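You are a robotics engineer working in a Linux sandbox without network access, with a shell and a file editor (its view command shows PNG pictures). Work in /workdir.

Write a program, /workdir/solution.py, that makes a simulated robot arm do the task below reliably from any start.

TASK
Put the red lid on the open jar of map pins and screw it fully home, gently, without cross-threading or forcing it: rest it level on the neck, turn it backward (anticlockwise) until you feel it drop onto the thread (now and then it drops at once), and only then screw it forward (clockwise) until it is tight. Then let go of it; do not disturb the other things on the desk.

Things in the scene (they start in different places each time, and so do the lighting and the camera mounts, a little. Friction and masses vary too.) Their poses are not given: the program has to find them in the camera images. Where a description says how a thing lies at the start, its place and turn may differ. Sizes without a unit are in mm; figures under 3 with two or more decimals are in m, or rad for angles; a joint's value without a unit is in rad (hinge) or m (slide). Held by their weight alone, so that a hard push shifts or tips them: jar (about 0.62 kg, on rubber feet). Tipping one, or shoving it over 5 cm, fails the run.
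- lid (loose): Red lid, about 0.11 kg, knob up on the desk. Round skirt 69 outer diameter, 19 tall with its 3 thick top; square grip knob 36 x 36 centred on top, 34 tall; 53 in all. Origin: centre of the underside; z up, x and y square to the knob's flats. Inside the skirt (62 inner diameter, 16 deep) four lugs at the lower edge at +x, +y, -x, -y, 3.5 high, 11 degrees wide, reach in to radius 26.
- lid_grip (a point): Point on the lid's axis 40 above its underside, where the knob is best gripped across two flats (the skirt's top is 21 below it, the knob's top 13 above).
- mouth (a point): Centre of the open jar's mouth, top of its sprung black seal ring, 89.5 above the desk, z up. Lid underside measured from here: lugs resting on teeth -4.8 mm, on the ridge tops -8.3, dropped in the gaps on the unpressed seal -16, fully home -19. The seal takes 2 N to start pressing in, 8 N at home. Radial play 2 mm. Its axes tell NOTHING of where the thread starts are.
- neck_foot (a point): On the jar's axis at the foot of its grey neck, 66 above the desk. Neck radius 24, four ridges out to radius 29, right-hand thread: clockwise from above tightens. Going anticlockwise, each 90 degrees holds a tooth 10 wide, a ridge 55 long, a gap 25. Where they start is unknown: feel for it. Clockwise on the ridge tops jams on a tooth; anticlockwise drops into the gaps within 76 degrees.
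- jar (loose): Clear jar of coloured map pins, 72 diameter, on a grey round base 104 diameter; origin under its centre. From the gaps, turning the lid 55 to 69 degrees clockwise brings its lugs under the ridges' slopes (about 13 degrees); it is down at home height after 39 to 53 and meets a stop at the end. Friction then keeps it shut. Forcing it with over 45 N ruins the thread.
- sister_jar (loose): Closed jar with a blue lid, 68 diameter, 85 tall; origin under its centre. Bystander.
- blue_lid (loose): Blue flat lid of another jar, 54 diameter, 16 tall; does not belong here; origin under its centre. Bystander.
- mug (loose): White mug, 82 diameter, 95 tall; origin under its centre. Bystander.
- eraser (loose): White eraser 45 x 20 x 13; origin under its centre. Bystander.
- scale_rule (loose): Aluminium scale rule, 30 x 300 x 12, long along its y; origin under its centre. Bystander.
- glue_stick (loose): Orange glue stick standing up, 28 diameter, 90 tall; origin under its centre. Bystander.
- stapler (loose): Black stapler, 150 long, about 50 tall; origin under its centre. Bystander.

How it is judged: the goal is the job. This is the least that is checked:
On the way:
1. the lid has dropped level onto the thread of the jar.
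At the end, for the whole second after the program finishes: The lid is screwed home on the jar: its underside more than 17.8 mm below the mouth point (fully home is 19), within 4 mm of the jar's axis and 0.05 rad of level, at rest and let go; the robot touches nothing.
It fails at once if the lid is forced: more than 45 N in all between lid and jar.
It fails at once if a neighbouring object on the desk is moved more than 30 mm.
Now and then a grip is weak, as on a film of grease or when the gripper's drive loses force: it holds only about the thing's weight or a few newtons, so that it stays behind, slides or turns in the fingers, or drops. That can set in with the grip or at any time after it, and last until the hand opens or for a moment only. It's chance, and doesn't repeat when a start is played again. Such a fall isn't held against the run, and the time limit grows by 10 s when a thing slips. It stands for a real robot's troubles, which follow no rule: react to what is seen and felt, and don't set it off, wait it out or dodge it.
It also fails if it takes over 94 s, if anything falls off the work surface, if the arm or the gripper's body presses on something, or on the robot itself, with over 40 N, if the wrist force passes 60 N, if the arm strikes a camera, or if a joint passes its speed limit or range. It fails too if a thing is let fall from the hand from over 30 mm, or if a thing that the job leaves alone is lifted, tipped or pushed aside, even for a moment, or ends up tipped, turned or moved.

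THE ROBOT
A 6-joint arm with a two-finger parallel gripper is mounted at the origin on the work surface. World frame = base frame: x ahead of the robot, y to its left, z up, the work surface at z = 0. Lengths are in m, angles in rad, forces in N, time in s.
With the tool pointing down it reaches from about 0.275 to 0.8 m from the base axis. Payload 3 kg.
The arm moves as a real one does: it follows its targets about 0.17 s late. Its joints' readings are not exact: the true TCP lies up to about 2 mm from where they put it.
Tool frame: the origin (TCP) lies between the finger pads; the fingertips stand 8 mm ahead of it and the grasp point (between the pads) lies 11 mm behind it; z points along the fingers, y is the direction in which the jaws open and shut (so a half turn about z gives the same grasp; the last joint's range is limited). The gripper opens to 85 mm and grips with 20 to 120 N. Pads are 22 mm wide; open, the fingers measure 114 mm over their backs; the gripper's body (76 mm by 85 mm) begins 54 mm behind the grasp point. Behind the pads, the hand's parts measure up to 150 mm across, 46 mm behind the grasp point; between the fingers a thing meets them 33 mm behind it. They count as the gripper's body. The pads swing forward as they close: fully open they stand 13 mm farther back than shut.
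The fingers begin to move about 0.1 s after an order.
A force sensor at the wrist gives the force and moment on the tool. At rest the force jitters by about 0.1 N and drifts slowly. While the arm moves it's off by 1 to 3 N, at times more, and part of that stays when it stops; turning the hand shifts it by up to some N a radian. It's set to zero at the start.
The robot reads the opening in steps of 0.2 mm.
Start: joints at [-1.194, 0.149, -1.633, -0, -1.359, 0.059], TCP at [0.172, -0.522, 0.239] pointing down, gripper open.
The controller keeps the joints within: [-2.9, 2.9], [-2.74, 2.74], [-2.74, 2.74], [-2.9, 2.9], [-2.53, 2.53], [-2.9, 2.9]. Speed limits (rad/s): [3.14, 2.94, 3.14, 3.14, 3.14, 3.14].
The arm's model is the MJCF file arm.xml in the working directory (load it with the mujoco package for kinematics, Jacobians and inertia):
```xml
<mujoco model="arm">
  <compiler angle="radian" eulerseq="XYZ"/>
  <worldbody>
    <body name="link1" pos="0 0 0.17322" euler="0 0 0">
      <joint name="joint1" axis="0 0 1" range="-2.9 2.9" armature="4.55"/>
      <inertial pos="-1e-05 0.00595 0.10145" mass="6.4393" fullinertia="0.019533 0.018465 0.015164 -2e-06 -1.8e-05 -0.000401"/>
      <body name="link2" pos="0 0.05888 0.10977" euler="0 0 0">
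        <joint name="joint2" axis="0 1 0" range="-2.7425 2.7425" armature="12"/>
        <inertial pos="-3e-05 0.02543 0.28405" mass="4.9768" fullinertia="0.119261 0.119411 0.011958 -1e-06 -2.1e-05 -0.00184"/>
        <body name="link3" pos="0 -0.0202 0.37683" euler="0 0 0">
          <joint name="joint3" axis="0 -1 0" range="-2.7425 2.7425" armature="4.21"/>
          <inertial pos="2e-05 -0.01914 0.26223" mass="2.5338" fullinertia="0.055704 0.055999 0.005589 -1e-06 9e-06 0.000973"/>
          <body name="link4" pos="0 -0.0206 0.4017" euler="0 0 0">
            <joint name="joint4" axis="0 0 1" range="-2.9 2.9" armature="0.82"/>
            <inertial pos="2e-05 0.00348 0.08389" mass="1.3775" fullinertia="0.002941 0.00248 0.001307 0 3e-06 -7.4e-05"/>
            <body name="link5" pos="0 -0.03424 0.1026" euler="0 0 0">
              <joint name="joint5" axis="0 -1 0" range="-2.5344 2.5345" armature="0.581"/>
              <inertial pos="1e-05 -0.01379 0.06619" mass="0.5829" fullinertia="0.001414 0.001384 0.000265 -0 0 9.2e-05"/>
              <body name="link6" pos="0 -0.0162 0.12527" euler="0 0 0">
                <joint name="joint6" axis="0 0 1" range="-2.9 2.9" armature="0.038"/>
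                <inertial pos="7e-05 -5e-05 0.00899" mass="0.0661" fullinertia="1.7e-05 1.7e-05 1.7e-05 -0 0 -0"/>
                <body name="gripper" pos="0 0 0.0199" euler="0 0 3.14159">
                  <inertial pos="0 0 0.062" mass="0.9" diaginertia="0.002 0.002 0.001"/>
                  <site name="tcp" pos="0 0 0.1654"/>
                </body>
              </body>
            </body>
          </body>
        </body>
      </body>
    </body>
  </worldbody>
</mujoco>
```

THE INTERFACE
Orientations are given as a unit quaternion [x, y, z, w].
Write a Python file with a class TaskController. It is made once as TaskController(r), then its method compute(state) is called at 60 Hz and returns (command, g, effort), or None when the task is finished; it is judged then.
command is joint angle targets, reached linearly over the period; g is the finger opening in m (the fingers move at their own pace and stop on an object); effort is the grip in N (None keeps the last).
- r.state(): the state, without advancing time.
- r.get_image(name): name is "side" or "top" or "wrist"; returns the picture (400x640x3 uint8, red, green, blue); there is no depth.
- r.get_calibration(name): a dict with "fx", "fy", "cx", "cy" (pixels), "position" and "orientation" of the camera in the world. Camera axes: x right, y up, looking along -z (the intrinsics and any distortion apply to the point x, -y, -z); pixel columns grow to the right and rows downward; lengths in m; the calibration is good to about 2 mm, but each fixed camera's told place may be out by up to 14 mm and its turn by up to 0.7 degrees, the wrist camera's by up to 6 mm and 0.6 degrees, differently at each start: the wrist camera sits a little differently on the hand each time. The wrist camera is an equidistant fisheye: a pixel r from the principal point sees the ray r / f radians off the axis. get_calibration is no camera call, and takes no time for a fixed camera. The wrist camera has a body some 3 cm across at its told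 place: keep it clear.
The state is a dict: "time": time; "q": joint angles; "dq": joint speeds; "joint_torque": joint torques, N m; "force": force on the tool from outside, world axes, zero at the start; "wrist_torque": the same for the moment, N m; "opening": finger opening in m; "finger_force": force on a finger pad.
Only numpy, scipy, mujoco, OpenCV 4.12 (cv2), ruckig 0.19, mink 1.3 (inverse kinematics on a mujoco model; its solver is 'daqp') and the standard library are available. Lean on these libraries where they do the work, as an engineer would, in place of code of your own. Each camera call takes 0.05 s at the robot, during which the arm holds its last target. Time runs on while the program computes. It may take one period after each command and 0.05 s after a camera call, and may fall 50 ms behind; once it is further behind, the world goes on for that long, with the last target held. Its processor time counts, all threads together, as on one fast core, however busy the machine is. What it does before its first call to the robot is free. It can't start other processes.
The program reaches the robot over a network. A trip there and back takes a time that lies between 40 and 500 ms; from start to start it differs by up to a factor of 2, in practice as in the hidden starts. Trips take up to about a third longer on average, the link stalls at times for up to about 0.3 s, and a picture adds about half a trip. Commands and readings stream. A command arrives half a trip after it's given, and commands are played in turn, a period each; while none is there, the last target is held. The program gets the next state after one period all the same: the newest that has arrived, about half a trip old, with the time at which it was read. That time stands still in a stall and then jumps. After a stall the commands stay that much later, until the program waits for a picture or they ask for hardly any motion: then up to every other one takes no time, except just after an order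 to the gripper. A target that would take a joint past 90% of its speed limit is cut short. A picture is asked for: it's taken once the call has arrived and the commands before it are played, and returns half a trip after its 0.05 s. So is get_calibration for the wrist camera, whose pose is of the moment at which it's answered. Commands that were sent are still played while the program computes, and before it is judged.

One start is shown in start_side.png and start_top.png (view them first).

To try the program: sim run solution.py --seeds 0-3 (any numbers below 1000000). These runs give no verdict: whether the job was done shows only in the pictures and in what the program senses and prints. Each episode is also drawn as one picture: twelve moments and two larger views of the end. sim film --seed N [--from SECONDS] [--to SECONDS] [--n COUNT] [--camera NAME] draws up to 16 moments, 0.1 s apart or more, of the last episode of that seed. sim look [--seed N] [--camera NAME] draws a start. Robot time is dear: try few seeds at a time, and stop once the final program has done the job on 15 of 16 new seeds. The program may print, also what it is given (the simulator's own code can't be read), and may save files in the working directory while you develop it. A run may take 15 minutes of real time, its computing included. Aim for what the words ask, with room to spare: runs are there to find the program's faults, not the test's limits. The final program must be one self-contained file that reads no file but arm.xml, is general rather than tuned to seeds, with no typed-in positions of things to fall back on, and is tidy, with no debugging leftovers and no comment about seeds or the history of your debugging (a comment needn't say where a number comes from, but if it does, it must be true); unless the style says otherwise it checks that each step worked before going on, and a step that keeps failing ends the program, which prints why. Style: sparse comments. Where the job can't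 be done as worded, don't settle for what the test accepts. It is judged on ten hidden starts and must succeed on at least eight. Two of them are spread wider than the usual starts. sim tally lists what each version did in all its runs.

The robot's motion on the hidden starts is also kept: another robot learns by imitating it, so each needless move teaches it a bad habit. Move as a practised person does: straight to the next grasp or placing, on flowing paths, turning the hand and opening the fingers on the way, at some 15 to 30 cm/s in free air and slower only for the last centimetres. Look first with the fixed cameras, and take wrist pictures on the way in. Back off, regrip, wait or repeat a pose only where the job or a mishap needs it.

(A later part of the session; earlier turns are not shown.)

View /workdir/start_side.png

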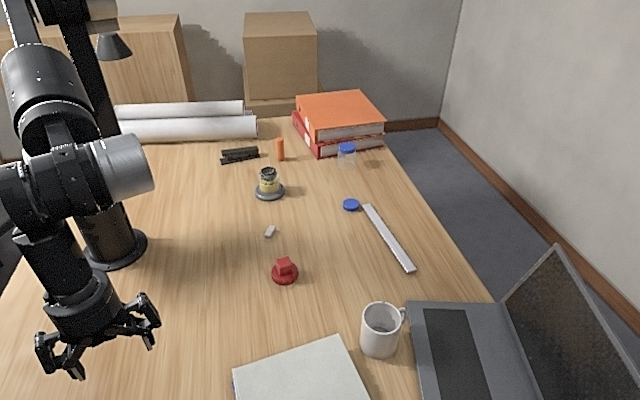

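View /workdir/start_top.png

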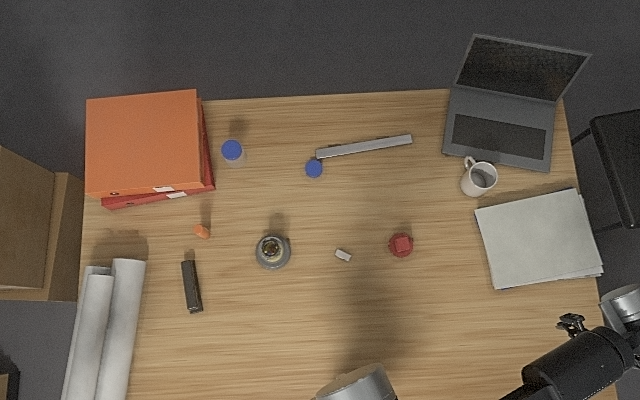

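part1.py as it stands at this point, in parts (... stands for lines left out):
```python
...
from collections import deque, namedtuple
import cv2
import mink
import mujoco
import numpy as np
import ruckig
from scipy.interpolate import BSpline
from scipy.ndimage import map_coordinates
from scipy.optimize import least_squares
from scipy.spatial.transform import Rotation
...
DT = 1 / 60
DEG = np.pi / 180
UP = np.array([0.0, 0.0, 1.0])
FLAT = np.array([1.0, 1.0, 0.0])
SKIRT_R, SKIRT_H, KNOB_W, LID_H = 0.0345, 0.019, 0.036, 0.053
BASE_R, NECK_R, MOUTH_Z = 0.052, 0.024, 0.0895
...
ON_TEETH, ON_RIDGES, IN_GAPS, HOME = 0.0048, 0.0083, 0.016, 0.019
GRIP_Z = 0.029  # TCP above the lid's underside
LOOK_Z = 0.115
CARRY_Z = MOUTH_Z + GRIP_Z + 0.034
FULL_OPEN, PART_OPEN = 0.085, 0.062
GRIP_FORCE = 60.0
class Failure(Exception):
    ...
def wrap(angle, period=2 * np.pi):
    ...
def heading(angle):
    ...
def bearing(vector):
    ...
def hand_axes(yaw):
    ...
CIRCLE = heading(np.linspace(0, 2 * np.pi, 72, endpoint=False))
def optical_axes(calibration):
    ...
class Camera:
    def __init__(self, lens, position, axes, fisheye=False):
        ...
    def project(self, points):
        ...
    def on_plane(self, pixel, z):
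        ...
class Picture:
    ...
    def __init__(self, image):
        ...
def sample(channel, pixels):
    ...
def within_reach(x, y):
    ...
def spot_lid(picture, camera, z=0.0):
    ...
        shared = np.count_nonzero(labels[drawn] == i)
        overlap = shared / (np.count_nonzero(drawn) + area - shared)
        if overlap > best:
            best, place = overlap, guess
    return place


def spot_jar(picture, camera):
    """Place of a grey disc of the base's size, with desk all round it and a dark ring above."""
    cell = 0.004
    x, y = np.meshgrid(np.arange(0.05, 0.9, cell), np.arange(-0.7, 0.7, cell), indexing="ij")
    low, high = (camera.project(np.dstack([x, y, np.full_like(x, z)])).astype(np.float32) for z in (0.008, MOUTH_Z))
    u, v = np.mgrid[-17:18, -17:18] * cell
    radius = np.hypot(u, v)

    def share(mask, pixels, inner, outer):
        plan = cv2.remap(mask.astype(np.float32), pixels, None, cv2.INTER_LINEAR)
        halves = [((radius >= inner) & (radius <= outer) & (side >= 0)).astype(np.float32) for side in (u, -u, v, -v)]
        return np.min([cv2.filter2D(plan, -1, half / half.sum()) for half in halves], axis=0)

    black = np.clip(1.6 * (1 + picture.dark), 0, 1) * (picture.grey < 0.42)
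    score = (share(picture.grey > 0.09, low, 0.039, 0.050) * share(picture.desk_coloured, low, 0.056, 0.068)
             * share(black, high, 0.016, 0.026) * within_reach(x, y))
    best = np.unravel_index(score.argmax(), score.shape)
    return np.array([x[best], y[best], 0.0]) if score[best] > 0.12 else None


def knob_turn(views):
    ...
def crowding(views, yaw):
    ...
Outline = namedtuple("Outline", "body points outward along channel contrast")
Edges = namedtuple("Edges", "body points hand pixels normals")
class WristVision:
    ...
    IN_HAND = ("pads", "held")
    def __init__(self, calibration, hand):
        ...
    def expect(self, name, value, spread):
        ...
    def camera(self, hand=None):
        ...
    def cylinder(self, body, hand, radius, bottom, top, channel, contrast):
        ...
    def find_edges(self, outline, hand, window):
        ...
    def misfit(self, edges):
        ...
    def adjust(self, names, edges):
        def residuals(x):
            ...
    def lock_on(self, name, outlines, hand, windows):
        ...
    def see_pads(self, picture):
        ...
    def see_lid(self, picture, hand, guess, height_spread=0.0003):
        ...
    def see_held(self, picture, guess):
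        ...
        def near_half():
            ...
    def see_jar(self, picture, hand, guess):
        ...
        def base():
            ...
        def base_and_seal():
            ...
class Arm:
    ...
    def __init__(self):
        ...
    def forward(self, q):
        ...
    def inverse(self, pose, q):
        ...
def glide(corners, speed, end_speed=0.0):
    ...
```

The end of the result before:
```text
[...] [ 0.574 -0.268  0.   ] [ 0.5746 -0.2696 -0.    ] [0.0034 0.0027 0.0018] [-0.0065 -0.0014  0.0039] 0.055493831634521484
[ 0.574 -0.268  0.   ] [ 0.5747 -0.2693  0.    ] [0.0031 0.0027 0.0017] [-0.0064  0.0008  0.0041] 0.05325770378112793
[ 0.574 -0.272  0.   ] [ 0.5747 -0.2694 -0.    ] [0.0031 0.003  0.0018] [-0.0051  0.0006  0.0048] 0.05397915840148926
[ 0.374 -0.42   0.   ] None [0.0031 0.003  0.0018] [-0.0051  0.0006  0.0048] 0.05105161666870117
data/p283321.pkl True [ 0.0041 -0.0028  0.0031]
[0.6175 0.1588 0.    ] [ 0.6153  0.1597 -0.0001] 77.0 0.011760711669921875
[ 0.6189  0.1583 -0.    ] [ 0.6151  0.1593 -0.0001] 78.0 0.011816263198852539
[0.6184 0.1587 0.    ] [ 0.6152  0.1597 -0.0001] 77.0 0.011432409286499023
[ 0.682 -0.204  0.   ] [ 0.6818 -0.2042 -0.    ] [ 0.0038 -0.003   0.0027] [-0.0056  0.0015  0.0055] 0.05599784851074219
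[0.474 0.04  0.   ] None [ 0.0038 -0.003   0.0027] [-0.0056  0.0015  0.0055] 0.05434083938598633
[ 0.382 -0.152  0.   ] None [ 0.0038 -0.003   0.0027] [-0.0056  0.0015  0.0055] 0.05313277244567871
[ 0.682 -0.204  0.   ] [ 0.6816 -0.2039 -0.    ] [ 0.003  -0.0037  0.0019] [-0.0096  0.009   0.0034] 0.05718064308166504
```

```bash
cd /workdir; python - <<'E'
s=open('part1.py').read()
s=s.replace("def spot_jar(picture, camera):","def spot_jar(picture, camera, near=None):")
s=s.replace("""    x, y = np.meshgrid(np.arange(0.05, 0.9, cell), np.arange(-0.7, 0.7, cell), indexing="ij")
""","""    first, last = ((0.05, -0.7), (0.9, 0.7)) if near is None else (near - 0.13, near + 0.13)
    x, y = np.mgrid[first[0]:last[0]:cell, first[1]:last[1]:cell]
""")
s=s.replace("cv2.filter2D(plan, -1, half / half.sum()) for half in halves], axis=0)","cv2.filter2D(plan, -1, half / half.sum(), borderType=cv2.BORDER_CONSTANT)\n                       for half in halves], axis=0)")
open('part1.py','w').write(s)
E
cat part1.py > probe2.py; cat >> probe2.py <<'E'
import pickle
class TaskController:
    def __init__(s,r):
        s.arm=Arm(); s.r=r; s.st=r.state(); s.q=s.st['q'].copy()
        p,M=s.arm.forward(s.q); s.pose=np.r_[p,bearing(M[:,0])]; s.g=.085
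        s.job=s.run(); s.log=[]; s.pics=[]; s.tag=''
    def compute(s,st):
        s.st=st
        try: next(s.job)
        except StopIteration:
            pickle.dump((s.log,s.pics),open('data/q%d.pkl'%s.id,'wb')); return None
        s.q=s.arm.inverse(s.pose,s.q); s.log.append((st,s.pose.copy(),s.tag))
        return s.q,s.g,GRIP_FORCE
    def go(s,*c,speed=.28,end=0):
        for p in glide([s.pose,*c],speed,end): s.pose=p.copy(); yield
    def wait(s,t):
        for i in range(int(t*60)): yield
    def pic(s):
        im=s.r.get_image('wrist');st=s.r.state();s.pics.append((im,st));return Picture(im),s.arm.forward(st['q'])
    def run(s):
        V=[]
        for n in('top','side'):
            c=s.r.get_calibration(n);cam=Camera(c,c['position'],optical_axes(c));p=Picture(s.r.get_image(n));V.append((p,cam,spot_lid(p,cam)))
        s.id=int(V[0][1].position[0]*1e6)
        W=WristVision(s.r.get_calibration('wrist'),s.arm.forward(s.q))
        L=V[0][2];J=spot_jar(*V[0][:2]);yaw=wrap(knob_turn(V),np.pi/2)
        yield from s.go(np.r_[L+UP*LOOK_Z,yaw]); yield from s.wait(.3)
        p,h=s.pic();print(W.see_pads(p));l=W.see_lid(p,h,spot_lid(p,W.camera(h)));yaw+=wrap(knob_turn([(p,W.camera(h),l)])-yaw,np.pi/2);J+=(l-L)*FLAT;l*=FLAT
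        s.g=PART_OPEN
        yield from s.go(np.r_[l+UP*.08,yaw],np.r_[l+UP*GRIP_Z,yaw],speed=.15); yield from s.wait(.2)
        s.g=0;s.tag='grip';yield from s.wait(.8);s.tag=''
        p,h=s.pic();held=h[1].T@(l-h[0]);print('held',held,W.see_held(p,held*[1,0,1]))
        yield from s.go(np.r_[l+UP*CARRY_Z,yaw],np.r_[l*.7+J*.3+UP*CARRY_Z,yaw],np.r_[J-heading(yaw)*.062+UP*CARRY_Z,yaw]); yield from s.wait(.5)
        p,h=s.pic();j=W.see_jar(p,h,spot_jar(p,W.camera(h),J));h2=W.see_held(p,held*[1,0,1]);print(J,j,h2,W.value)
        t=j-hand_axes(yaw)@(h2*FLAT)+UP*(held[2]+MOUTH_Z);print('z0',t[2]);s.tag='in'
        yield from s.go(np.r_[t+UP*.025,yaw],np.r_[t+UP*.004,yaw],speed=.12); yield from s.wait(.5)
        f0=s.st['force'][2];F=lambda:s.st['force'][2]-f0
        s.tag='down'
        while F()<3 and s.pose[2]>t[2]-.02: s.pose[2]-=.005*DT; yield
        s.tag='hold';yield from s.wait(1.2)
        s.tag='reg'
        for i in range(90): s.pose[2]+=np.clip((F()-6)*.0002,-.004,.004)*DT; yield
        s.tag='back'
        for i in range(330):
            if F()<1.5 or s.pose[2]<t[2]-.014:break
            s.pose[3]+=.3*DT;s.pose[2]+=np.clip((F()-6)*.0001,-.004,.004)*DT; yield
        s.tag='down'
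        while F()<6 and s.pose[2]>t[2]-.021: s.pose[2]-=.005*DT; yield
        s.tag='hold';yield from s.wait(.7)
        if s.pose[2]<t[2]-.014:
            s.tag='fwd';T0=s.st['wrist_torque'][2]
            for i in range(270):
                if s.st['wrist_torque'][2]-T0>.7:break
                s.pose[3]-=.3*DT;s.pose[2]+=np.clip((F()-6)*.0001,-.004,.004)*DT; yield
            s.tag='hold';yield from s.wait(.6)
        s.g=.07;s.tag='open';yield from s.wait(.6);s.pic()
E
sim run probe2.py --seeds 0-1
cat > show.py <<'E'
from part1 import *
import pickle,sys
np.set_printoptions(precision=2,suppress=True,linewidth=190,floatmode='fixed',sign=' ')
A=Arm();log=pickle.load(open(sys.argv[1],'rb'))[0];f0=None
for st,pose,tag in log[::6]:
    if not tag: f0=st;continue
    p,M=A.forward(st['q']);print('%.2f %-4s z %.2f %.2f yaw %.1f %.1f'%(st['time'],tag,pose[2]*1e3,p[2]*1e3,pose[3]/DEG,bearing(M[:,0])/DEG),(p-pose[:3])[:2]*1e3,st['force']-f0['force'],st['wrist_torque']-f0['wrist_torque'],'%.1f %.0f'%(st['opening']*1e3,st['finger_force']))
E
python show.py data/q283321.pkl
```

```text
seed 0: ran (19.28 s, 0.05 s of it while the program computed)
  peaks (forces smoothed over 0.04 s; joint_speed as a share of its limit): {'wrist_N': 13.53, 'joint_speed': 0.2}
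  printed:
    True
    held [-0.00034163  0.00022794  0.02951371] [-0.00091062 -0.00041114  0.03010861]
    [ 0.68202498 -0.20176957  0.        ] [ 0.68163693 -0.20414154 -0.        ] [-0.00162473 -0.00015925  0.03079028] {'pads': array([0., 0., 0.]), 'shift': array([ 0.00398503, -0.00284061,  0.00288314]), 'tilt': array([-0.00456053, -0.00017558,  0.00630654]), 'lid': array([ 6.15543640e-01,  1.59389987e-01, -1.92503960e-04]), 'held': array([-0.00162473, -0.00015925,  0.03079028]), 'jar': array([ 0.68163693, -0.20414154, -0.00260218])}
    z0 0.11901371243280878
seed 1: stopped at 9.58 s: the program stopped with an error, or used up its computing time (9.58 s, 0.06 s of it while the program computed)
  peaks (forces smoothed over 0.04 s; joint_speed as a share of its limit): {'wrist_N': 15.55, 'joint_speed': 0.19}
  printed:
    Traceback (most recent call last):
      File "/workdir/probe2.py", line 342, in compute
        try: next(s.job)
             ~~~~^^^^^^^
      File "/workdir/probe2.py", line 368, in run
        t=j-hand_axes(yaw)@(h2*FLAT)+UP*(held[2]+MOUTH_Z);print('z0',t[2]);s.tag='in'
                            ~~^~~~~
    TypeError: unsupported operand type(s) for *: 'NoneType' and 'float'
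    True
    held [-0.00052373 -0.00020573  0.02959783] [-7.09886126e-04  7.34925824e-05  3.03440420e-02]
    [ 0.57998758 -0.26448481  0.        ] [ 0.57526246 -0.26989622 -0.        ] None {'pads': array([0., 0., 0.]), 'shift': array([0.00315751, 0.00232306, 0.00144621]), 'tilt': array([-0.0088667 ,  0.00091719,  0.00266336]), 'lid': array([ 6.30274980e-01,  1.16880732e-01, -1.49603661e-04]), 'held': array([-0.00052373, -0.        ,  0.02959783]), 'jar': array([ 5.75262463e-01, -2.69896224e-01, -1.52286280e-04])}
seed 0 drawn, picture: /workdir/pics/film_10_0.png
seed 1 drawn, picture: /workdir/pics/film_10_1.png
2 run
5.54 grip z 29.00 29.51 yaw -14.0 -14.0 [ 0.18  0.05] [ 0.22 -0.03 -0.15] [ 0.01  0.01 -0.01] 62.1 0
5.65 grip z 29.00 29.43 yaw -14.0 -14.0 [ 0.23  0.07] [ 0.01  0.14 -0.17] [-0.00  0.02 -0.00] 58.4 0
5.74 grip z 29.00 29.36 yaw -14.0 -14.0 [ 0.19  0.05] [ 0.30  0.03 -0.12] [ 0.00  0.02 -0.01] 45.0 0
5.85 grip z 29.00 29.51 yaw -14.0 -14.0 [ 0.36  0.12] [-0.62  2.04 15.13] [ 0.32  0.22 -0.00] 35.1 63
5.94 grip z 29.00 29.52 yaw -14.0 -14.0 [ 0.36  0.13] [-0.58  1.45 13.18] [ 0.19  0.21 -0.02] 35.1 63
6.05 grip z 29.00 29.52 yaw -14.0 -14.0 [ 0.36  0.13] [-0.63  1.44 13.29] [ 0.19  0.21 -0.01] 35.1 63
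6.14 grip z 29.00 29.51 yaw -14.0 -14.0 [ 0.36  0.13] [-0.59  1.50 13.28] [ 0.21  0.22 -0.01] 35.1 63
6.25 grip z 29.00 29.51 yaw -14.0 -14.0 [ 0.36  0.12] [-0.62  1.54 13.28] [ 0.18  0.20  0.00] 35.1 63
9.19 in   z 152.50 152.51 yaw -14.0 -14.0 [-0.01  0.21] [-0.04 -0.11 -0.04] [ 0.02 -0.00  0.01] 35.1 61
9.30 in   z 152.29 152.50 yaw -14.0 -14.0 [-1.50  0.54] [ 0.01 -0.01  0.02] [ 0.01 -0.01  0.01] 35.1 61
9.39 in   z 151.33 152.51 yaw -14.0 -14.0 [-7.64  2.30] [-0.24  0.20  0.00] [ 0.01  0.01  0.01] 35.1 61
9.45 in   z 149.43 152.53 yaw -14.0 -14.0 [-17.56   5.19] [-0.34  0.13  0.00] [ 0.01  0.02  0.01] 35.1 61
9.60 in   z 146.79 152.19 yaw -14.0 -14.0 [-22.78   6.72] [ 0.44 -0.41  0.58] [-0.02  0.00  0.01] 35.1 61
9.70 in   z 143.26 150.93 yaw -14.0 -14.0 [-27.73   8.16] [-0.20  0.09 -0.32] [ 0.01  0.04  0.01] 35.1 61
9.80 in   z 138.21 149.19 yaw -14.0 -14.0 [-29.09   8.56] [ 0.03  0.24  0.31] [ 0.01 -0.00  0.00] 35.1 61
9.88 in   z 130.94 146.93 yaw -14.0 -14.0 [-28.15   8.27] [-0.39 -0.33  0.02] [ 0.01  0.01  0.02] 35.1 61
9.98 in   z 124.70 143.08 yaw -14.0 -14.0 [-19.80   5.82] [-0.45  0.33 -0.30] [ 0.01 -0.03  0.01] 35.1 61
10.09 in   z 123.05 137.02 yaw -14.0 -14.0 [-9.26  2.72] [ 0.95  0.15  0.49] [ 0.00 -0.06  0.02] 35.1 61
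10.19 in   z 123.01 129.58 yaw -14.0 -14.0 [-4.11  1.13] [ 0.41  0.32 -0.05] [-0.02 -0.05  0.02] 35.1 61
10.30 in   z 123.01 123.73 yaw -14.0 -14.0 [-3.34  0.84] [ 0.23 -0.17 -0.24] [ 0.00 -0.02 -0.01] 35.1 61
10.40 in   z 123.01 122.78 yaw -14.0 -14.0 [-1.82  0.46] [ 0.04  0.31 -0.06] [ 0.01 -0.03  0.01] 35.1 61
10.50 in   z 123.01 123.23 yaw -14.0 -14.0 [-0.92  0.23] [ 0.13  0.33  0.04] [ 0.02  0.00  0.01] 35.1 61
10.59 in   z 123.01 123.40 yaw -14.0 -14.0 [-0.49  0.13] [ 0.15  0.29  0.05] [ 0.01 -0.01  0.01] 35.1 61
10.69 down z 122.76 123.45 yaw -14.0 -14.0 [-0.27  0.07] [ 0.20  0.18  0.12] [ 0.02  0.00  0.00] 35.1 61
10.79 down z 122.26 123.48 yaw -14.0 -14.0 [-0.12  0.03] [-0.07  0.06  0.08] [-0.01  0.01  0.02] 35.1 61
10.90 down z 121.76 123.48 yaw -14.0 -14.0 [ 0.06 -0.02] [ 0.13  0.25  0.16] [ 0.02 -0.00  0.02] 35.1 61
11.00 down z 121.26 122.88 yaw -14.0 -14.0 [ 0.19 -0.05] [ 0.32  0.17 -0.32] [ 0.03 -0.00 -0.00] 35.1 61
11.09 down z 120.76 122.14 yaw -14.0 -14.0 [ 0.26 -0.06] [ 0.06 -0.01 -0.24] [-0.00  0.01  0.03] 35.1 61
11.19 down z 120.26 121.78 yaw -14.0 -14.0 [ 0.45 -0.11] [-0.19  0.06 -0.37] [-0.01  0.01  0.01] 35.1 61
11.29 down z 119.76 121.59 yaw -14.0 -14.0 [ 0.67 -0.17] [-0.37 -0.14 -0.42] [ 0.00  0.01 -0.00] 35.1 61
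11.40 down z 119.26 121.34 yaw -14.0 -14.0 [ 0.90 -0.22] [-0.29 -0.06 -0.22] [ 0.01  0.01  0.02] 35.1 61
11.50 down z 118.76 121.06 yaw -14.0 -14.0 [ 1.09 -0.27] [-0.23  0.06 -0.59] [ 0.02  0.00  0.02] 35.1 61
11.60 down z 118.26 120.77 yaw -14.0 -14.0 [ 1.28 -0.32] [-0.19  0.13 -0.21] [ 0.00  0.01  0.01] 35.1 61
11.69 down z 117.76 120.50 yaw -14.0 -14.0 [ 1.45 -0.36] [-0.13  0.01 -0.03] [ 0.01  0.01  0.00] 35.1 61
11.80 down z 117.26 120.17 yaw -14.0 -14.0 [ 1.66 -0.41] [ 0.27  0.13 -0.08] [ 0.00 -0.00  0.02] 35.1 61
11.90 down z 116.76 119.10 yaw -14.0 -14.0 [ 1.11 -0.27] [ 0.64 -0.11 -0.27] [ 0.01 -0.03 -0.01] 35.1 61
12.00 down z 116.26 117.91 yaw -14.0 -14.0 [ 0.48 -0.12] [ 0.39 -0.14 -0.38] [ 0.01 -0.01 -0.00] 35.1 61
12.10 down z 115.76 117.16 yaw -14.0 -14.0 [ 0.27 -0.07] [ 0.26 -0.11 -0.28] [-0.02 -0.01  0.00] 35.1 61
12.19 down z 115.26 116.62 yaw -14.0 -14.0 [ 0.18 -0.04] [ 0.32 -0.05 -0.29] [-0.02 -0.01  0.01] 35.1 61
12.29 down z 114.76 116.06 yaw -14.0 -14.0 [ 0.11 -0.03] [ 0.01  0.24 -0.13] [ 0.01 -0.00  0.01] 35.1 61
12.40 down z 114.26 115.45 yaw -14.0 -14.0 [ 0.06 -0.01] [-0.22  0.26  0.02] [ 0.02 -0.01  0.02] 35.1 61
12.49 down z 113.76 114.97 yaw -14.0 -14.0 [ 0.04 -0.01] [ 0.27  0.34  0.14] [ 0.01 -0.03  0.00] 35.1 61
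12.60 down z 113.26 114.49 yaw -14.0 -14.0 [ 0.05 -0.01] [ 0.23  0.40  2.49] [ 0.03  0.06  0.01] 35.1 61
12.69 hold z 113.10 114.41 yaw -14.0 -14.0 [ 0.13 -0.04] [-0.60  0.48  3.89] [ 0.08  0.17 -0.00] 35.1 61
12.79 hold z 113.10 114.29 yaw -14.0 -14.0 [ 0.33 -0.09] [-0.74  0.82  6.25] [ 0.15  0.26  0.03] 35.1 62
12.90 hold z 113.10 114.20 yaw -14.0 -14.0 [ 0.38 -0.10] [-1.08  0.83  7.69] [ 0.18  0.34  0.05] 35.1 62
13.00 hold z 113.10 114.19 yaw -14.0 -14.0 [ 0.39 -0.10] [-1.14  0.72  7.63] [ 0.20  0.35  0.03] 35.1 62
13.09 hold z 113.10 114.19 yaw -14.0 -14.0 [ 0.44 -0.12] [-0.89  0.67  7.40] [ 0.17  0.27  0.03] 35.1 62
13.20 hold z 113.10 114.19 yaw -14.0 -14.0 [ 0.55 -0.15] [-0.63  0.56  7.39] [ 0.17  0.24  0.04] 35.1 62
13.29 hold z 113.10 114.19 yaw -14.0 -14.0 [ 0.55 -0.14] [-0.73  0.56  7.36] [ 0.18  0.26  0.05] 35.1 62
13.39 hold z 113.10 114.19 yaw -14.0 -14.0 [ 0.55 -0.15] [-0.58  0.50  7.40] [ 0.17  0.25  0.03] 35.1 62
13.49 hold z 113.10 114.19 yaw -14.0 -14.0 [ 0.55 -0.15] [-0.76  0.54  7.34] [ 0.17  0.24  0.04] 35.1 62
13.59 hold z 113.10 114.19 yaw -14.0 -14.0 [ 0.55 -0.15] [-0.69  0.53  7.31] [ 0.17  0.25  0.03] 35.1 62
13.69 hold z 113.10 114.19 yaw -14.0 -14.0 [ 0.55 -0.15] [-0.61  0.60  7.45] [ 0.17  0.23  0.04] 35.1 62
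13.79 hold z 113.10 114.19 yaw -14.0 -14.0 [ 0.55 -0.14] [-0.77  0.49  7.28] [ 0.16  0.24  0.04] 35.1 62
13.89 reg  z 113.11 114.19 yaw -14.0 -14.0 [ 0.55 -0.15] [-0.63  0.55  7.23] [ 0.18  0.23  0.03] 35.1 62
13.99 reg  z 113.14 114.19 yaw -14.0 -14.0 [ 0.55 -0.14] [-0.67  0.44  7.40] [ 0.17  0.24  0.02] 35.1 62
14.10 reg  z 113.17 114.19 yaw -14.0 -14.0 [ 0.55 -0.15] [-0.77  0.54  7.45] [ 0.17  0.23  0.03] 35.1 62
14.20 reg  z 113.20 114.19 yaw -14.0 -14.0 [ 0.55 -0.14] [-0.63  0.55  7.32] [ 0.17  0.24  0.04] 35.1 62
14.29 reg  z 113.22 114.19 yaw -14.0 -14.0 [ 0.55 -0.15] [-0.68  0.61  7.29] [ 0.18  0.24  0.04] 35.1 62
14.39 reg  z 113.25 114.19 yaw -14.0 -14.0 [ 0.55 -0.14] [-0.74  0.55  7.31] [ 0.17  0.24  0.05] 35.1 62
14.50 reg  z 113.28 114.19 yaw -14.0 -14.0 [ 0.55 -0.14] [-0.73  0.57  7.33] [ 0.17  0.23  0.03] 35.1 62
14.60 reg  z 113.31 114.19 yaw -14.0 -14.0 [ 0.55 -0.15] [-0.67  0.62  7.41] [ 0.17  0.26  0.03] 35.1 62
14.70 reg  z 113.33 114.19 yaw -14.0 -14.0 [ 0.55 -0.15] [-0.66  0.41  7.45] [ 0.18  0.25  0.03] 35.1 62
14.80 reg  z 113.36 114.19 yaw -14.0 -14.0 [ 0.55 -0.15] [-0.74  0.43  7.28] [ 0.18  0.24  0.04] 35.1 62
14.89 reg  z 113.39 114.19 yaw -14.0 -14.0 [ 0.55 -0.14] [-0.74  0.51  7.49] [ 0.17  0.24  0.03] 35.1 62
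15.00 reg  z 113.41 114.19 yaw -14.0 -14.0 [ 0.55 -0.15] [-0.73  0.47  7.30] [ 0.16  0.23  0.04] 35.1 62
15.09 reg  z 113.44 114.19 yaw -14.0 -14.0 [ 0.55 -0.14] [-0.75  0.51  7.40] [ 0.16  0.25  0.03] 35.1 62
15.20 reg  z 113.46 114.19 yaw -14.0 -14.0 [ 0.55 -0.15] [-0.81  0.40  7.34] [ 0.16  0.23  0.03] 35.1 62
15.29 reg  z 113.49 114.19 yaw -14.0 -14.0 [ 0.55 -0.15] [-0.77  0.60  7.34] [ 0.18  0.24  0.03] 35.1 62
15.40 back z 113.51 114.19 yaw -12.9 -14.0 [ 0.55 -0.15] [-0.74  0.48  7.32] [ 0.17  0.25  0.02] 35.1 62
15.49 back z 113.52 114.19 yaw -11.1 -13.9 [ 0.56 -0.14] [-0.52  0.35  7.30] [ 0.16  0.16  0.00] 35.1 62
15.60 back z 113.53 114.17 yaw -9.4 -12.9 [ 0.58 -0.15] [ 0.87 -0.40  5.62] [ 0.09 -0.10 -0.02] 35.1 62
15.68 back z 113.50 114.12 yaw -7.7 -11.7 [ 0.55 -0.15] [ 1.09 -0.26  2.35] [ 0.02 -0.14 -0.00] 35.1 62
15.79 down z 113.24 113.51 yaw -6.8 -10.0 [-0.01  0.01] [-0.10  0.01 -0.56] [ 0.00  0.02  0.03] 35.1 61
15.89 down z 112.74 113.21 yaw -6.8 -8.4 [-0.29  0.07] [-0.35 -0.31 -0.16] [-0.02  0.02  0.03] 35.1 61
15.99 down z 112.24 112.86 yaw -6.8 -7.4 [-0.37  0.10] [-0.68 -0.37  0.02] [-0.01  0.01  0.02] 35.1 61
16.10 down z 111.74 112.09 yaw -6.8 -7.0 [-0.55  0.15] [-0.25 -0.45 -0.01] [ 0.00  0.02  0.02] 35.1 61
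16.20 down z 111.24 111.88 yaw -6.8 -6.9 [-0.09  0.02] [-0.32 -0.81 -0.21] [-0.02  0.01  0.03] 35.1 61
16.30 down z 110.74 111.78 yaw -6.8 -6.8 [ 0.11 -0.02] [-0.45 -0.75  0.01] [-0.02  0.01  0.02] 35.1 61
16.40 down z 110.24 111.59 yaw -6.8 -6.8 [ 0.29 -0.07] [-0.83 -0.79  0.09] [-0.02  0.02  0.02] 35.1 61
16.49 down z 109.74 111.06 yaw -6.8 -6.8 [ 0.16 -0.05] [ 0.35 -0.64  4.50] [-0.08 -0.08  0.04] 35.1 62
16.59 hold z 109.65 111.02 yaw -6.8 -6.8 [ 0.21 -0.06] [-0.57 -0.37  6.04] [-0.01  0.15  0.03] 35.1 62
16.69 hold z 109.65 111.02 yaw -6.8 -6.8 [ 0.21 -0.06] [-0.62 -0.20  6.04] [-0.02  0.12  0.01] 35.1 62
16.79 hold z 109.65 111.02 yaw -6.8 -6.8 [ 0.50 -0.14] [-1.18 -0.47  6.18] [-0.02  0.30  0.02] 35.1 62
16.89 hold z 109.65 110.93 yaw -6.8 -6.8 [ 0.50 -0.14] [-0.97 -0.32 11.54] [ 0.03  0.29  0.02] 35.1 62
17.00 hold z 109.65 110.93 yaw -6.8 -6.8 [ 0.50 -0.14] [-1.01 -0.29 11.65] [ 0.04  0.30  0.02] 35.1 62
17.09 hold z 109.65 110.93 yaw -6.8 -6.8 [ 0.50 -0.14] [-1.01 -0.29 11.68] [ 0.02  0.30  0.01] 35.1 62
17.18 hold z 109.65 110.93 yaw -6.8 -6.8 [ 0.50 -0.14] [-1.03 -0.30 11.61] [ 0.03  0.30  0.01] 35.1 62
17.29 open z 109.65 110.94 yaw -6.8 -6.8 [ 0.50 -0.14] [-1.02 -0.43 11.63] [ 0.00  0.30  0.02] 35.1 62
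17.40 open z 109.65 110.78 yaw -6.8 -6.8 [ 0.45 -0.11] [-0.17 -0.69  1.52] [-0.02 -0.00  0.00] 36.7 0
17.50 open z 109.65 109.25 yaw -6.8 -6.8 [-0.38  0.10] [-0.65 -1.12  0.90] [-0.04  0.01  0.02] 50.8 0
17.60 open z 109.65 108.63 yaw -6.8 -6.8 [-0.65  0.16] [-0.68 -1.07  0.59] [-0.03  0.03  0.03] 65.6 0
17.69 open z 109.65 108.61 yaw -6.8 -6.8 [-0.65  0.16] [-0.68 -0.98  0.68] [-0.03  0.03  0.01] 70.0 0
17.79 open z 109.65 108.60 yaw -6.8 -6.8 [-0.66  0.16] [-0.76 -0.96  0.69] [-0.03  0.04  0.03] 70.0 0
```

View /workdir/pics/film_10_1.png

```bash
cd /workdir; python - <<'E'
from part1 import *
import pickle
rows=[];A=Arm()
for f in('q283321','q255921'):
    try: log,P=pickle.load(open(f'data/{f}.pkl','rb'))
    except Exception as e: print(e);continue
    rows.append(np.vstack([np.hstack([P[i][0][...,::-1] for i in k]) for k in((0,1),(2,3))]))
cv2.imwrite('pics/z.png',cv2.resize(rows[0],None,fx=1.4,fy=1.4))
np.set_printoptions(precision=2,suppress=True,linewidth=190,floatmode='fixed',sign=' ')
q=log[0][0]['q']
for i,(st,pose,tag) in enumerate(log):
    q=A.inverse(pose,q)
    if st['time']>10.4 and i%9==0:print('%.2f'%st['time'],tag,(q-st['q'])*1e3,st['joint_torque'],st['force'][2].round(1))
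E
```

View /workdir/pics/z.png

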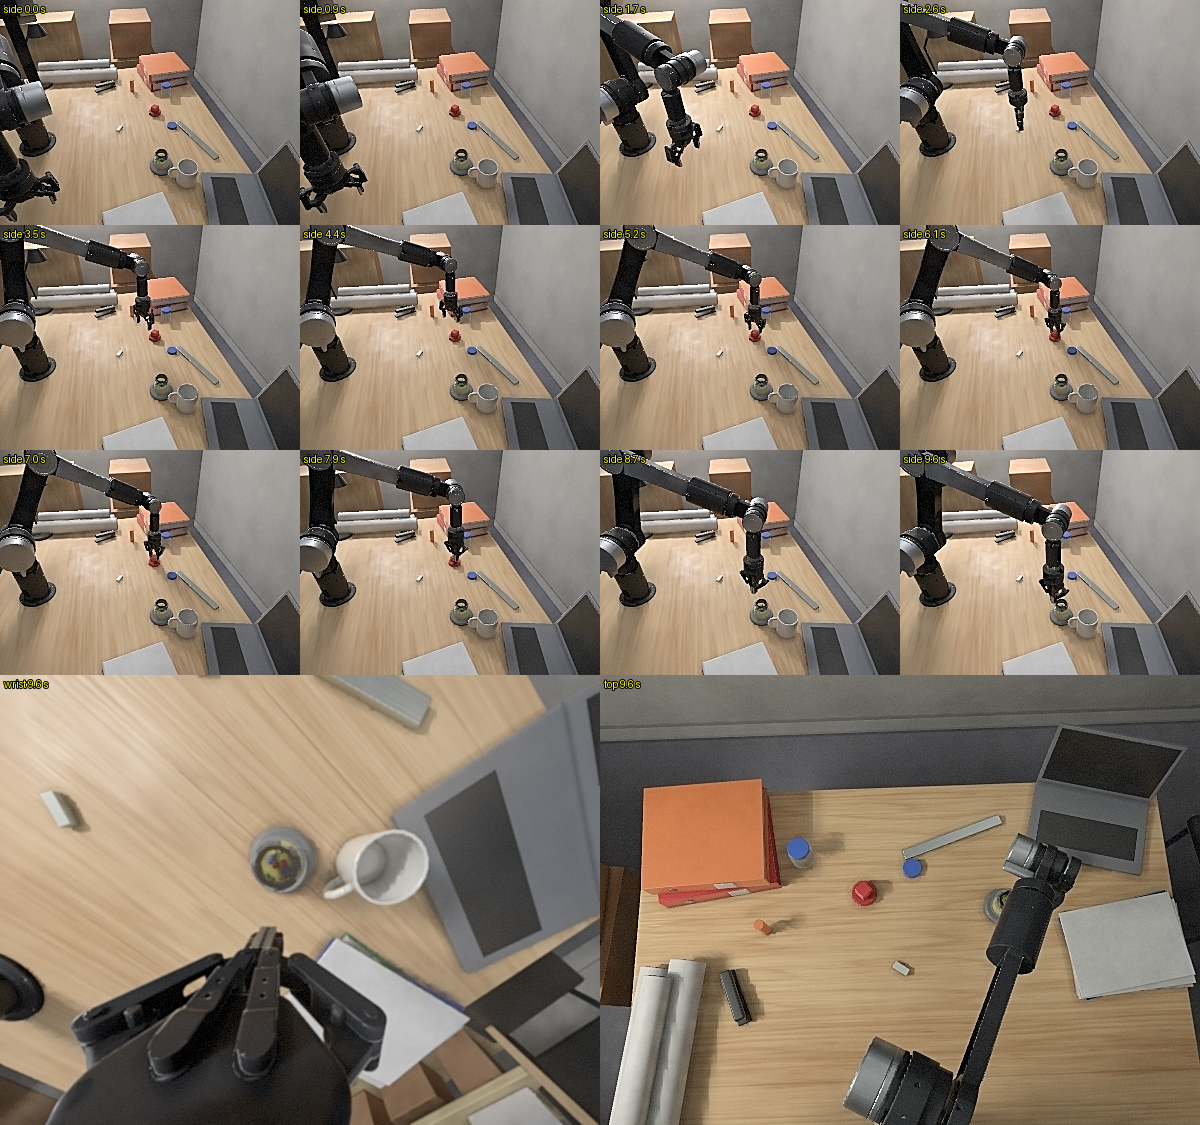

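```text
[Errno 2] No such file or directory: 'data/q255921.pkl'
10.45 in [ 0.03  0.76  1.09 -0.08  3.05  0.02] [-11.59 -19.88  31.73  -1.77   2.17  -0.78] -1.6
10.59 in [ 0.03  0.76  0.32 -0.08  1.56  0.02] [-11.55 -18.66  31.76  -1.81   2.20  -0.77] -1.3
10.74 down [ 0.03  1.18 -0.25 -0.09  1.60  0.02] [-11.51 -16.71  31.92  -1.85   2.24  -0.76] -1.3
10.90 down [ 0.03  1.80 -0.92 -0.08  2.06  0.01] [-11.47 -12.42  31.16  -1.88   2.28  -0.77] -1.2
11.05 down [ 0.04  0.94 -1.54 -0.09  2.03  0.01] [-11.43 -18.32  29.26  -1.94   2.23  -0.74] -1.5
11.19 down [ 0.03  0.67 -2.17 -0.08  2.05  0.02] [-11.35 -17.86  26.66  -1.98   2.26  -0.77] -1.8
11.35 down [ 0.03  0.85 -2.79 -0.08  1.93  0.02] [-11.31 -17.46  22.76  -2.02   2.25  -0.76] -1.8
11.50 down [ 0.03  0.94 -3.40 -0.08  1.91  0.02] [-11.28 -17.52  18.19  -2.08   2.25  -0.74] -2.0
11.65 down [ 0.03  0.95 -4.02 -0.08  1.90  0.02] [-11.22 -17.55  12.73  -2.09   2.24  -0.73] -1.4
11.80 down [ 0.03  0.96 -4.64 -0.08  1.89  0.02] [-11.19 -17.56   6.54  -2.13   2.26  -0.75] -1.5
11.95 down [ 0.03  0.98 -2.57 -0.08  1.91  0.02] [-11.16 -17.63   9.43  -2.19   2.27  -0.75] -1.7
12.10 down [ 0.03  0.93 -1.53 -0.08  1.89  0.02] [-11.09 -17.68   9.07  -2.18   2.23  -0.76] -1.7
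12.24 down [ 0.03  1.01 -1.26 -0.08  1.95  0.02] [-11.03 -17.54   8.95  -2.28   2.26  -0.70] -1.5
12.40 down [ 0.03  0.98 -1.03 -0.09  1.88  0.02] [-10.97 -17.61   8.98  -2.30   2.26  -0.72] -1.4
12.54 down [ 0.03  1.02 -1.00 -0.08  1.94  0.02] [-10.97 -17.58   8.94  -2.34   2.26  -0.71] -1.4
12.69 hold [ 0.03  1.07 -1.16 -0.06  1.89  0.02] [-10.91 -15.06   7.17  -2.41   2.61  -0.72] 2.5
12.84 hold [ 0.03  0.79 -1.20 -0.06  0.98  0.02] [-10.85 -13.52   5.23  -2.39   2.80  -0.72] 5.9
13.00 hold [ 0.03  0.73 -1.19 -0.06  0.88  0.03] [-10.88 -13.07   5.06  -2.36   2.88  -0.72] 6.2
13.14 hold [ 0.04  0.73 -1.20 -0.05  0.38  0.03] [-10.86 -13.08   5.02  -2.42   2.62  -0.71] 6.0
13.29 hold [ 0.03  0.73 -1.20 -0.06  0.35  0.03] [-10.86 -13.06   5.04  -2.40   2.66  -0.70] 6.0
13.45 hold [ 0.03  0.73 -1.20 -0.05  0.35  0.03] [-10.88 -13.05   5.04  -2.42   2.66  -0.71] 6.0
13.59 hold [ 0.04  0.73 -1.20 -0.06  0.35  0.03] [-10.88 -13.04   5.02  -2.40   2.67  -0.72] 5.9
13.73 hold [ 0.04  0.72 -1.20 -0.06  0.35  0.03] [-10.83 -13.05   5.02  -2.41   2.65  -0.70] 6.0
13.89 reg [ 0.03  0.71 -1.19 -0.05  0.32  0.03] [-10.88 -13.05   5.01  -2.39   2.67  -0.71] 5.8
14.05 reg [ 0.03  0.68 -1.15 -0.05  0.25  0.03] [-10.86 -13.12   5.07  -2.40   2.63  -0.73] 5.9
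14.20 reg [ 0.03  0.64 -1.12 -0.06  0.19  0.03] [-10.86 -13.29   5.11  -2.40   2.60  -0.70] 5.9
14.35 reg [ 0.03  0.60 -1.09 -0.06  0.12  0.03] [-10.84 -13.44   5.18  -2.41   2.58  -0.70] 6.0
14.50 reg [ 0.03  0.57 -1.06 -0.06  0.05  0.03] [-10.87 -13.60   5.30  -2.40   2.53  -0.72] 6.0
14.65 reg [ 0.03  0.53 -1.03 -0.06 -0.02  0.03] [-10.87 -13.78   5.38  -2.40   2.51  -0.71] 5.9
14.80 reg [ 0.03  0.50 -0.99 -0.05 -0.08  0.03] [-10.87 -13.92   5.42  -2.40   2.43  -0.71] 5.9
14.94 reg [ 0.03  0.46 -0.96 -0.06 -0.15  0.03] [-10.87 -14.09   5.51  -2.38   2.42  -0.70] 5.9
15.09 reg [ 0.03  0.43 -0.93 -0.05 -0.22  0.03] [-10.88 -14.26   5.55  -2.41   2.39  -0.69] 6.0
15.24 reg [ 0.03  0.40 -0.90 -0.05 -0.28  0.04] [-10.86 -14.40   5.65  -2.40   2.35  -0.69] 6.0
15.40 back [  0.03   0.37  -0.87  -0.06  -0.34 -19.97] [-10.87 -14.58   5.73  -2.40   2.32  -0.72] 5.9
15.54 back [  0.04   0.35  -0.87  -0.06  -0.44 -57.22] [-10.89 -14.71   5.80  -2.40   2.27  -0.90] 5.2
15.68 back [  0.04   0.31  -0.83  -0.07  -0.42 -70.48] [-10.84 -14.19   5.08  -2.40   2.17  -0.91] 1.0
15.84 down [  0.03   0.72   0.50  -0.09   0.47 -40.21] [-10.80 -13.30   9.85  -2.48   2.02  -0.89] -1.6
15.99 down [ 0.03  0.88  0.01 -0.09  1.71 -9.51] [-10.74 -16.94   9.81  -2.50   2.22  -0.79] -1.4
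16.15 down [ 0.03  0.25 -0.59 -0.09  2.39 -1.47] [-10.73 -18.32   9.24  -2.56   2.41  -0.78] -1.6
16.30 down [ 0.03  0.68 -1.17 -0.09  1.75 -0.15] [-10.65 -17.51   7.88  -2.61   2.28  -0.78] -1.4
16.40 down [ 0.04  1.08 -1.75 -0.08  2.26  0.02] [-10.63 -17.49   6.48  -2.62   2.27  -0.80] -1.3
16.59 hold [ 0.03  1.16 -1.13 -0.05  1.65  0.06] [-10.58 -14.54   6.52  -2.67   2.45  -0.76] 4.7
16.75 hold [ 0.04  1.17 -1.12 -0.05  1.22  0.06] [-10.55 -10.41   4.44  -2.69   2.73  -0.75] 4.9
16.89 hold [ 0.03  1.24 -0.83 -0.02  0.25  0.06] [-10.50  -9.40   4.79  -2.69   2.63  -0.73] 10.2
17.05 hold [ 0.02  1.24 -0.82 -0.02  0.26  0.06] [-10.52  -9.36   4.74  -2.67   2.66  -0.76] 10.2
17.18 hold [ 0.03  1.24 -0.83 -0.02  0.26  0.06] [-10.52  -9.33   4.74  -2.68   2.67  -0.75] 10.2
17.34 open [ 0.03  1.24 -0.83 -0.03  0.25  0.06] [-10.51  -9.32   4.72  -2.71   2.67  -0.74] 10.2
17.50 open [ 0.03 -0.13  0.65 -0.08  0.19  0.05] [-10.49 -17.97   9.03  -2.71   2.68  -0.76] -0.5
17.65 open [ 0.04 -0.78  1.01 -0.08  0.19  0.05] [-10.44 -17.32   8.69  -2.76   2.76  -0.73] -0.7
17.79 open [ 0.03 -0.78  1.02 -0.08  0.19  0.06] [-10.40 -17.33   8.67  -2.77   2.80  -0.69] -0.7
```

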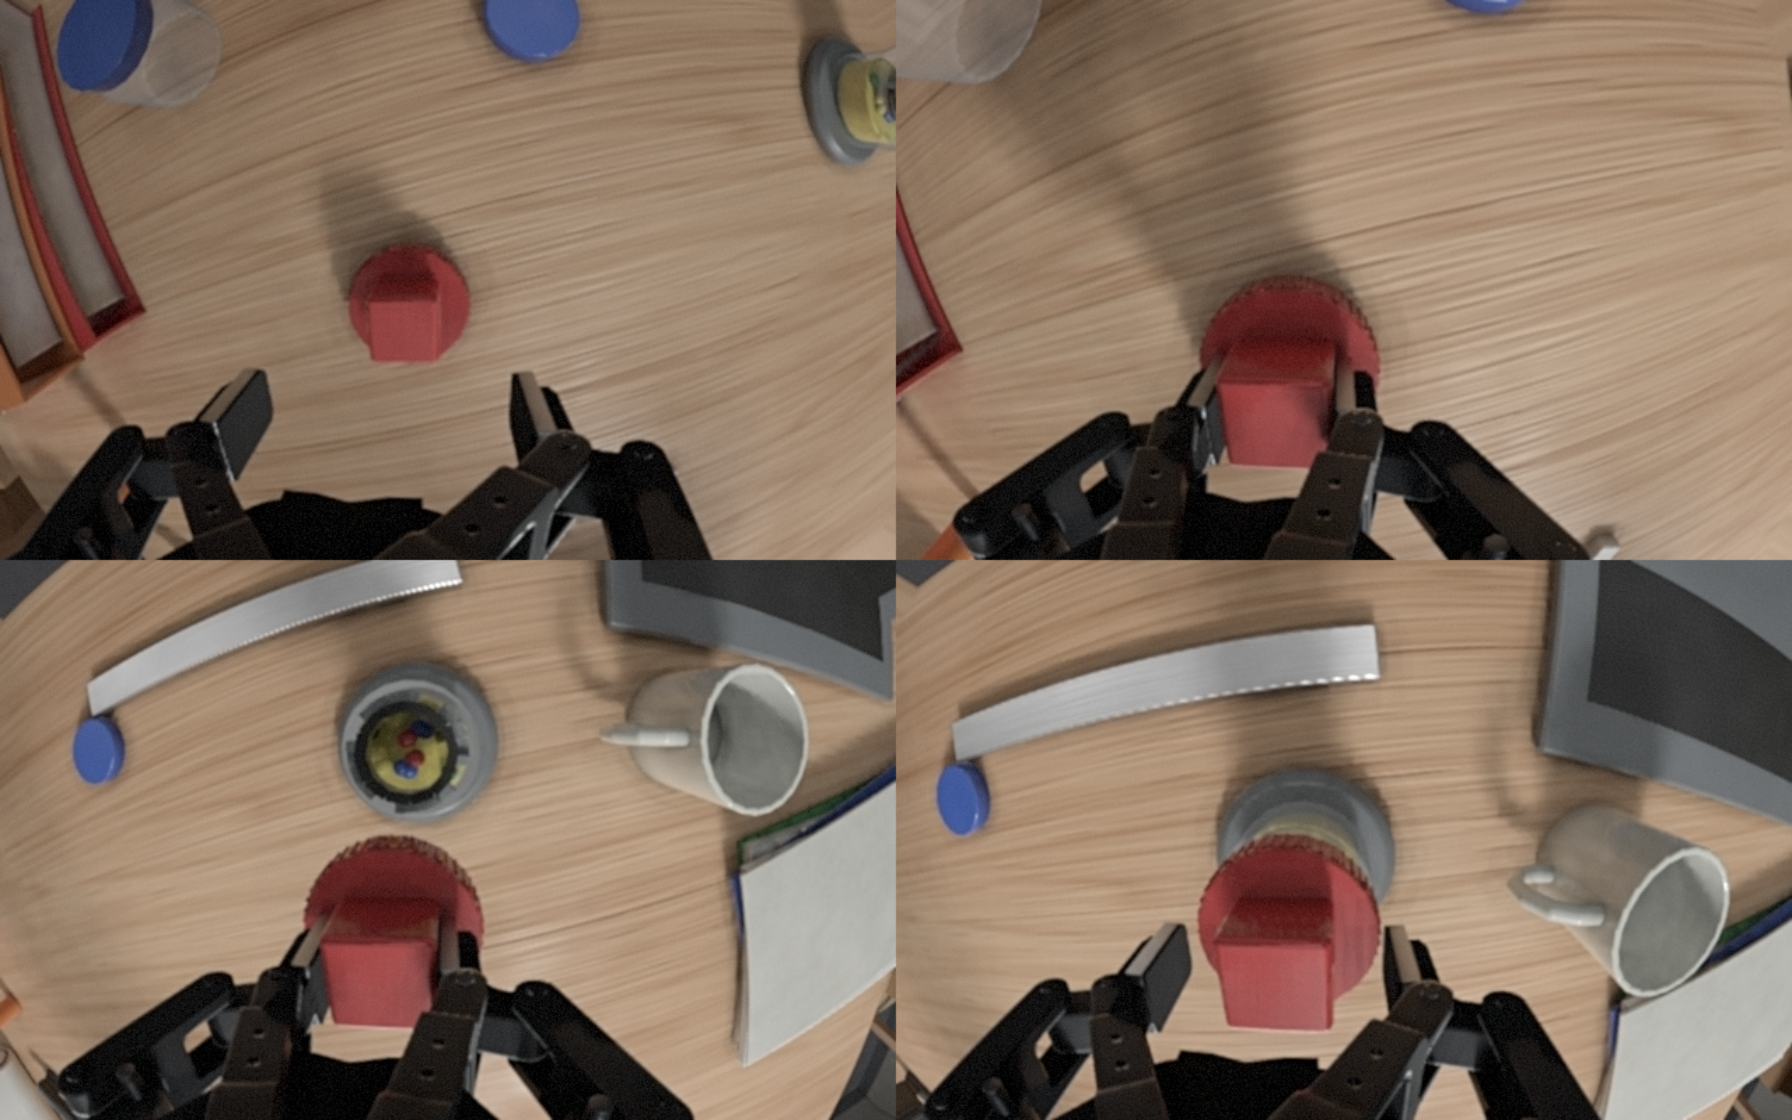

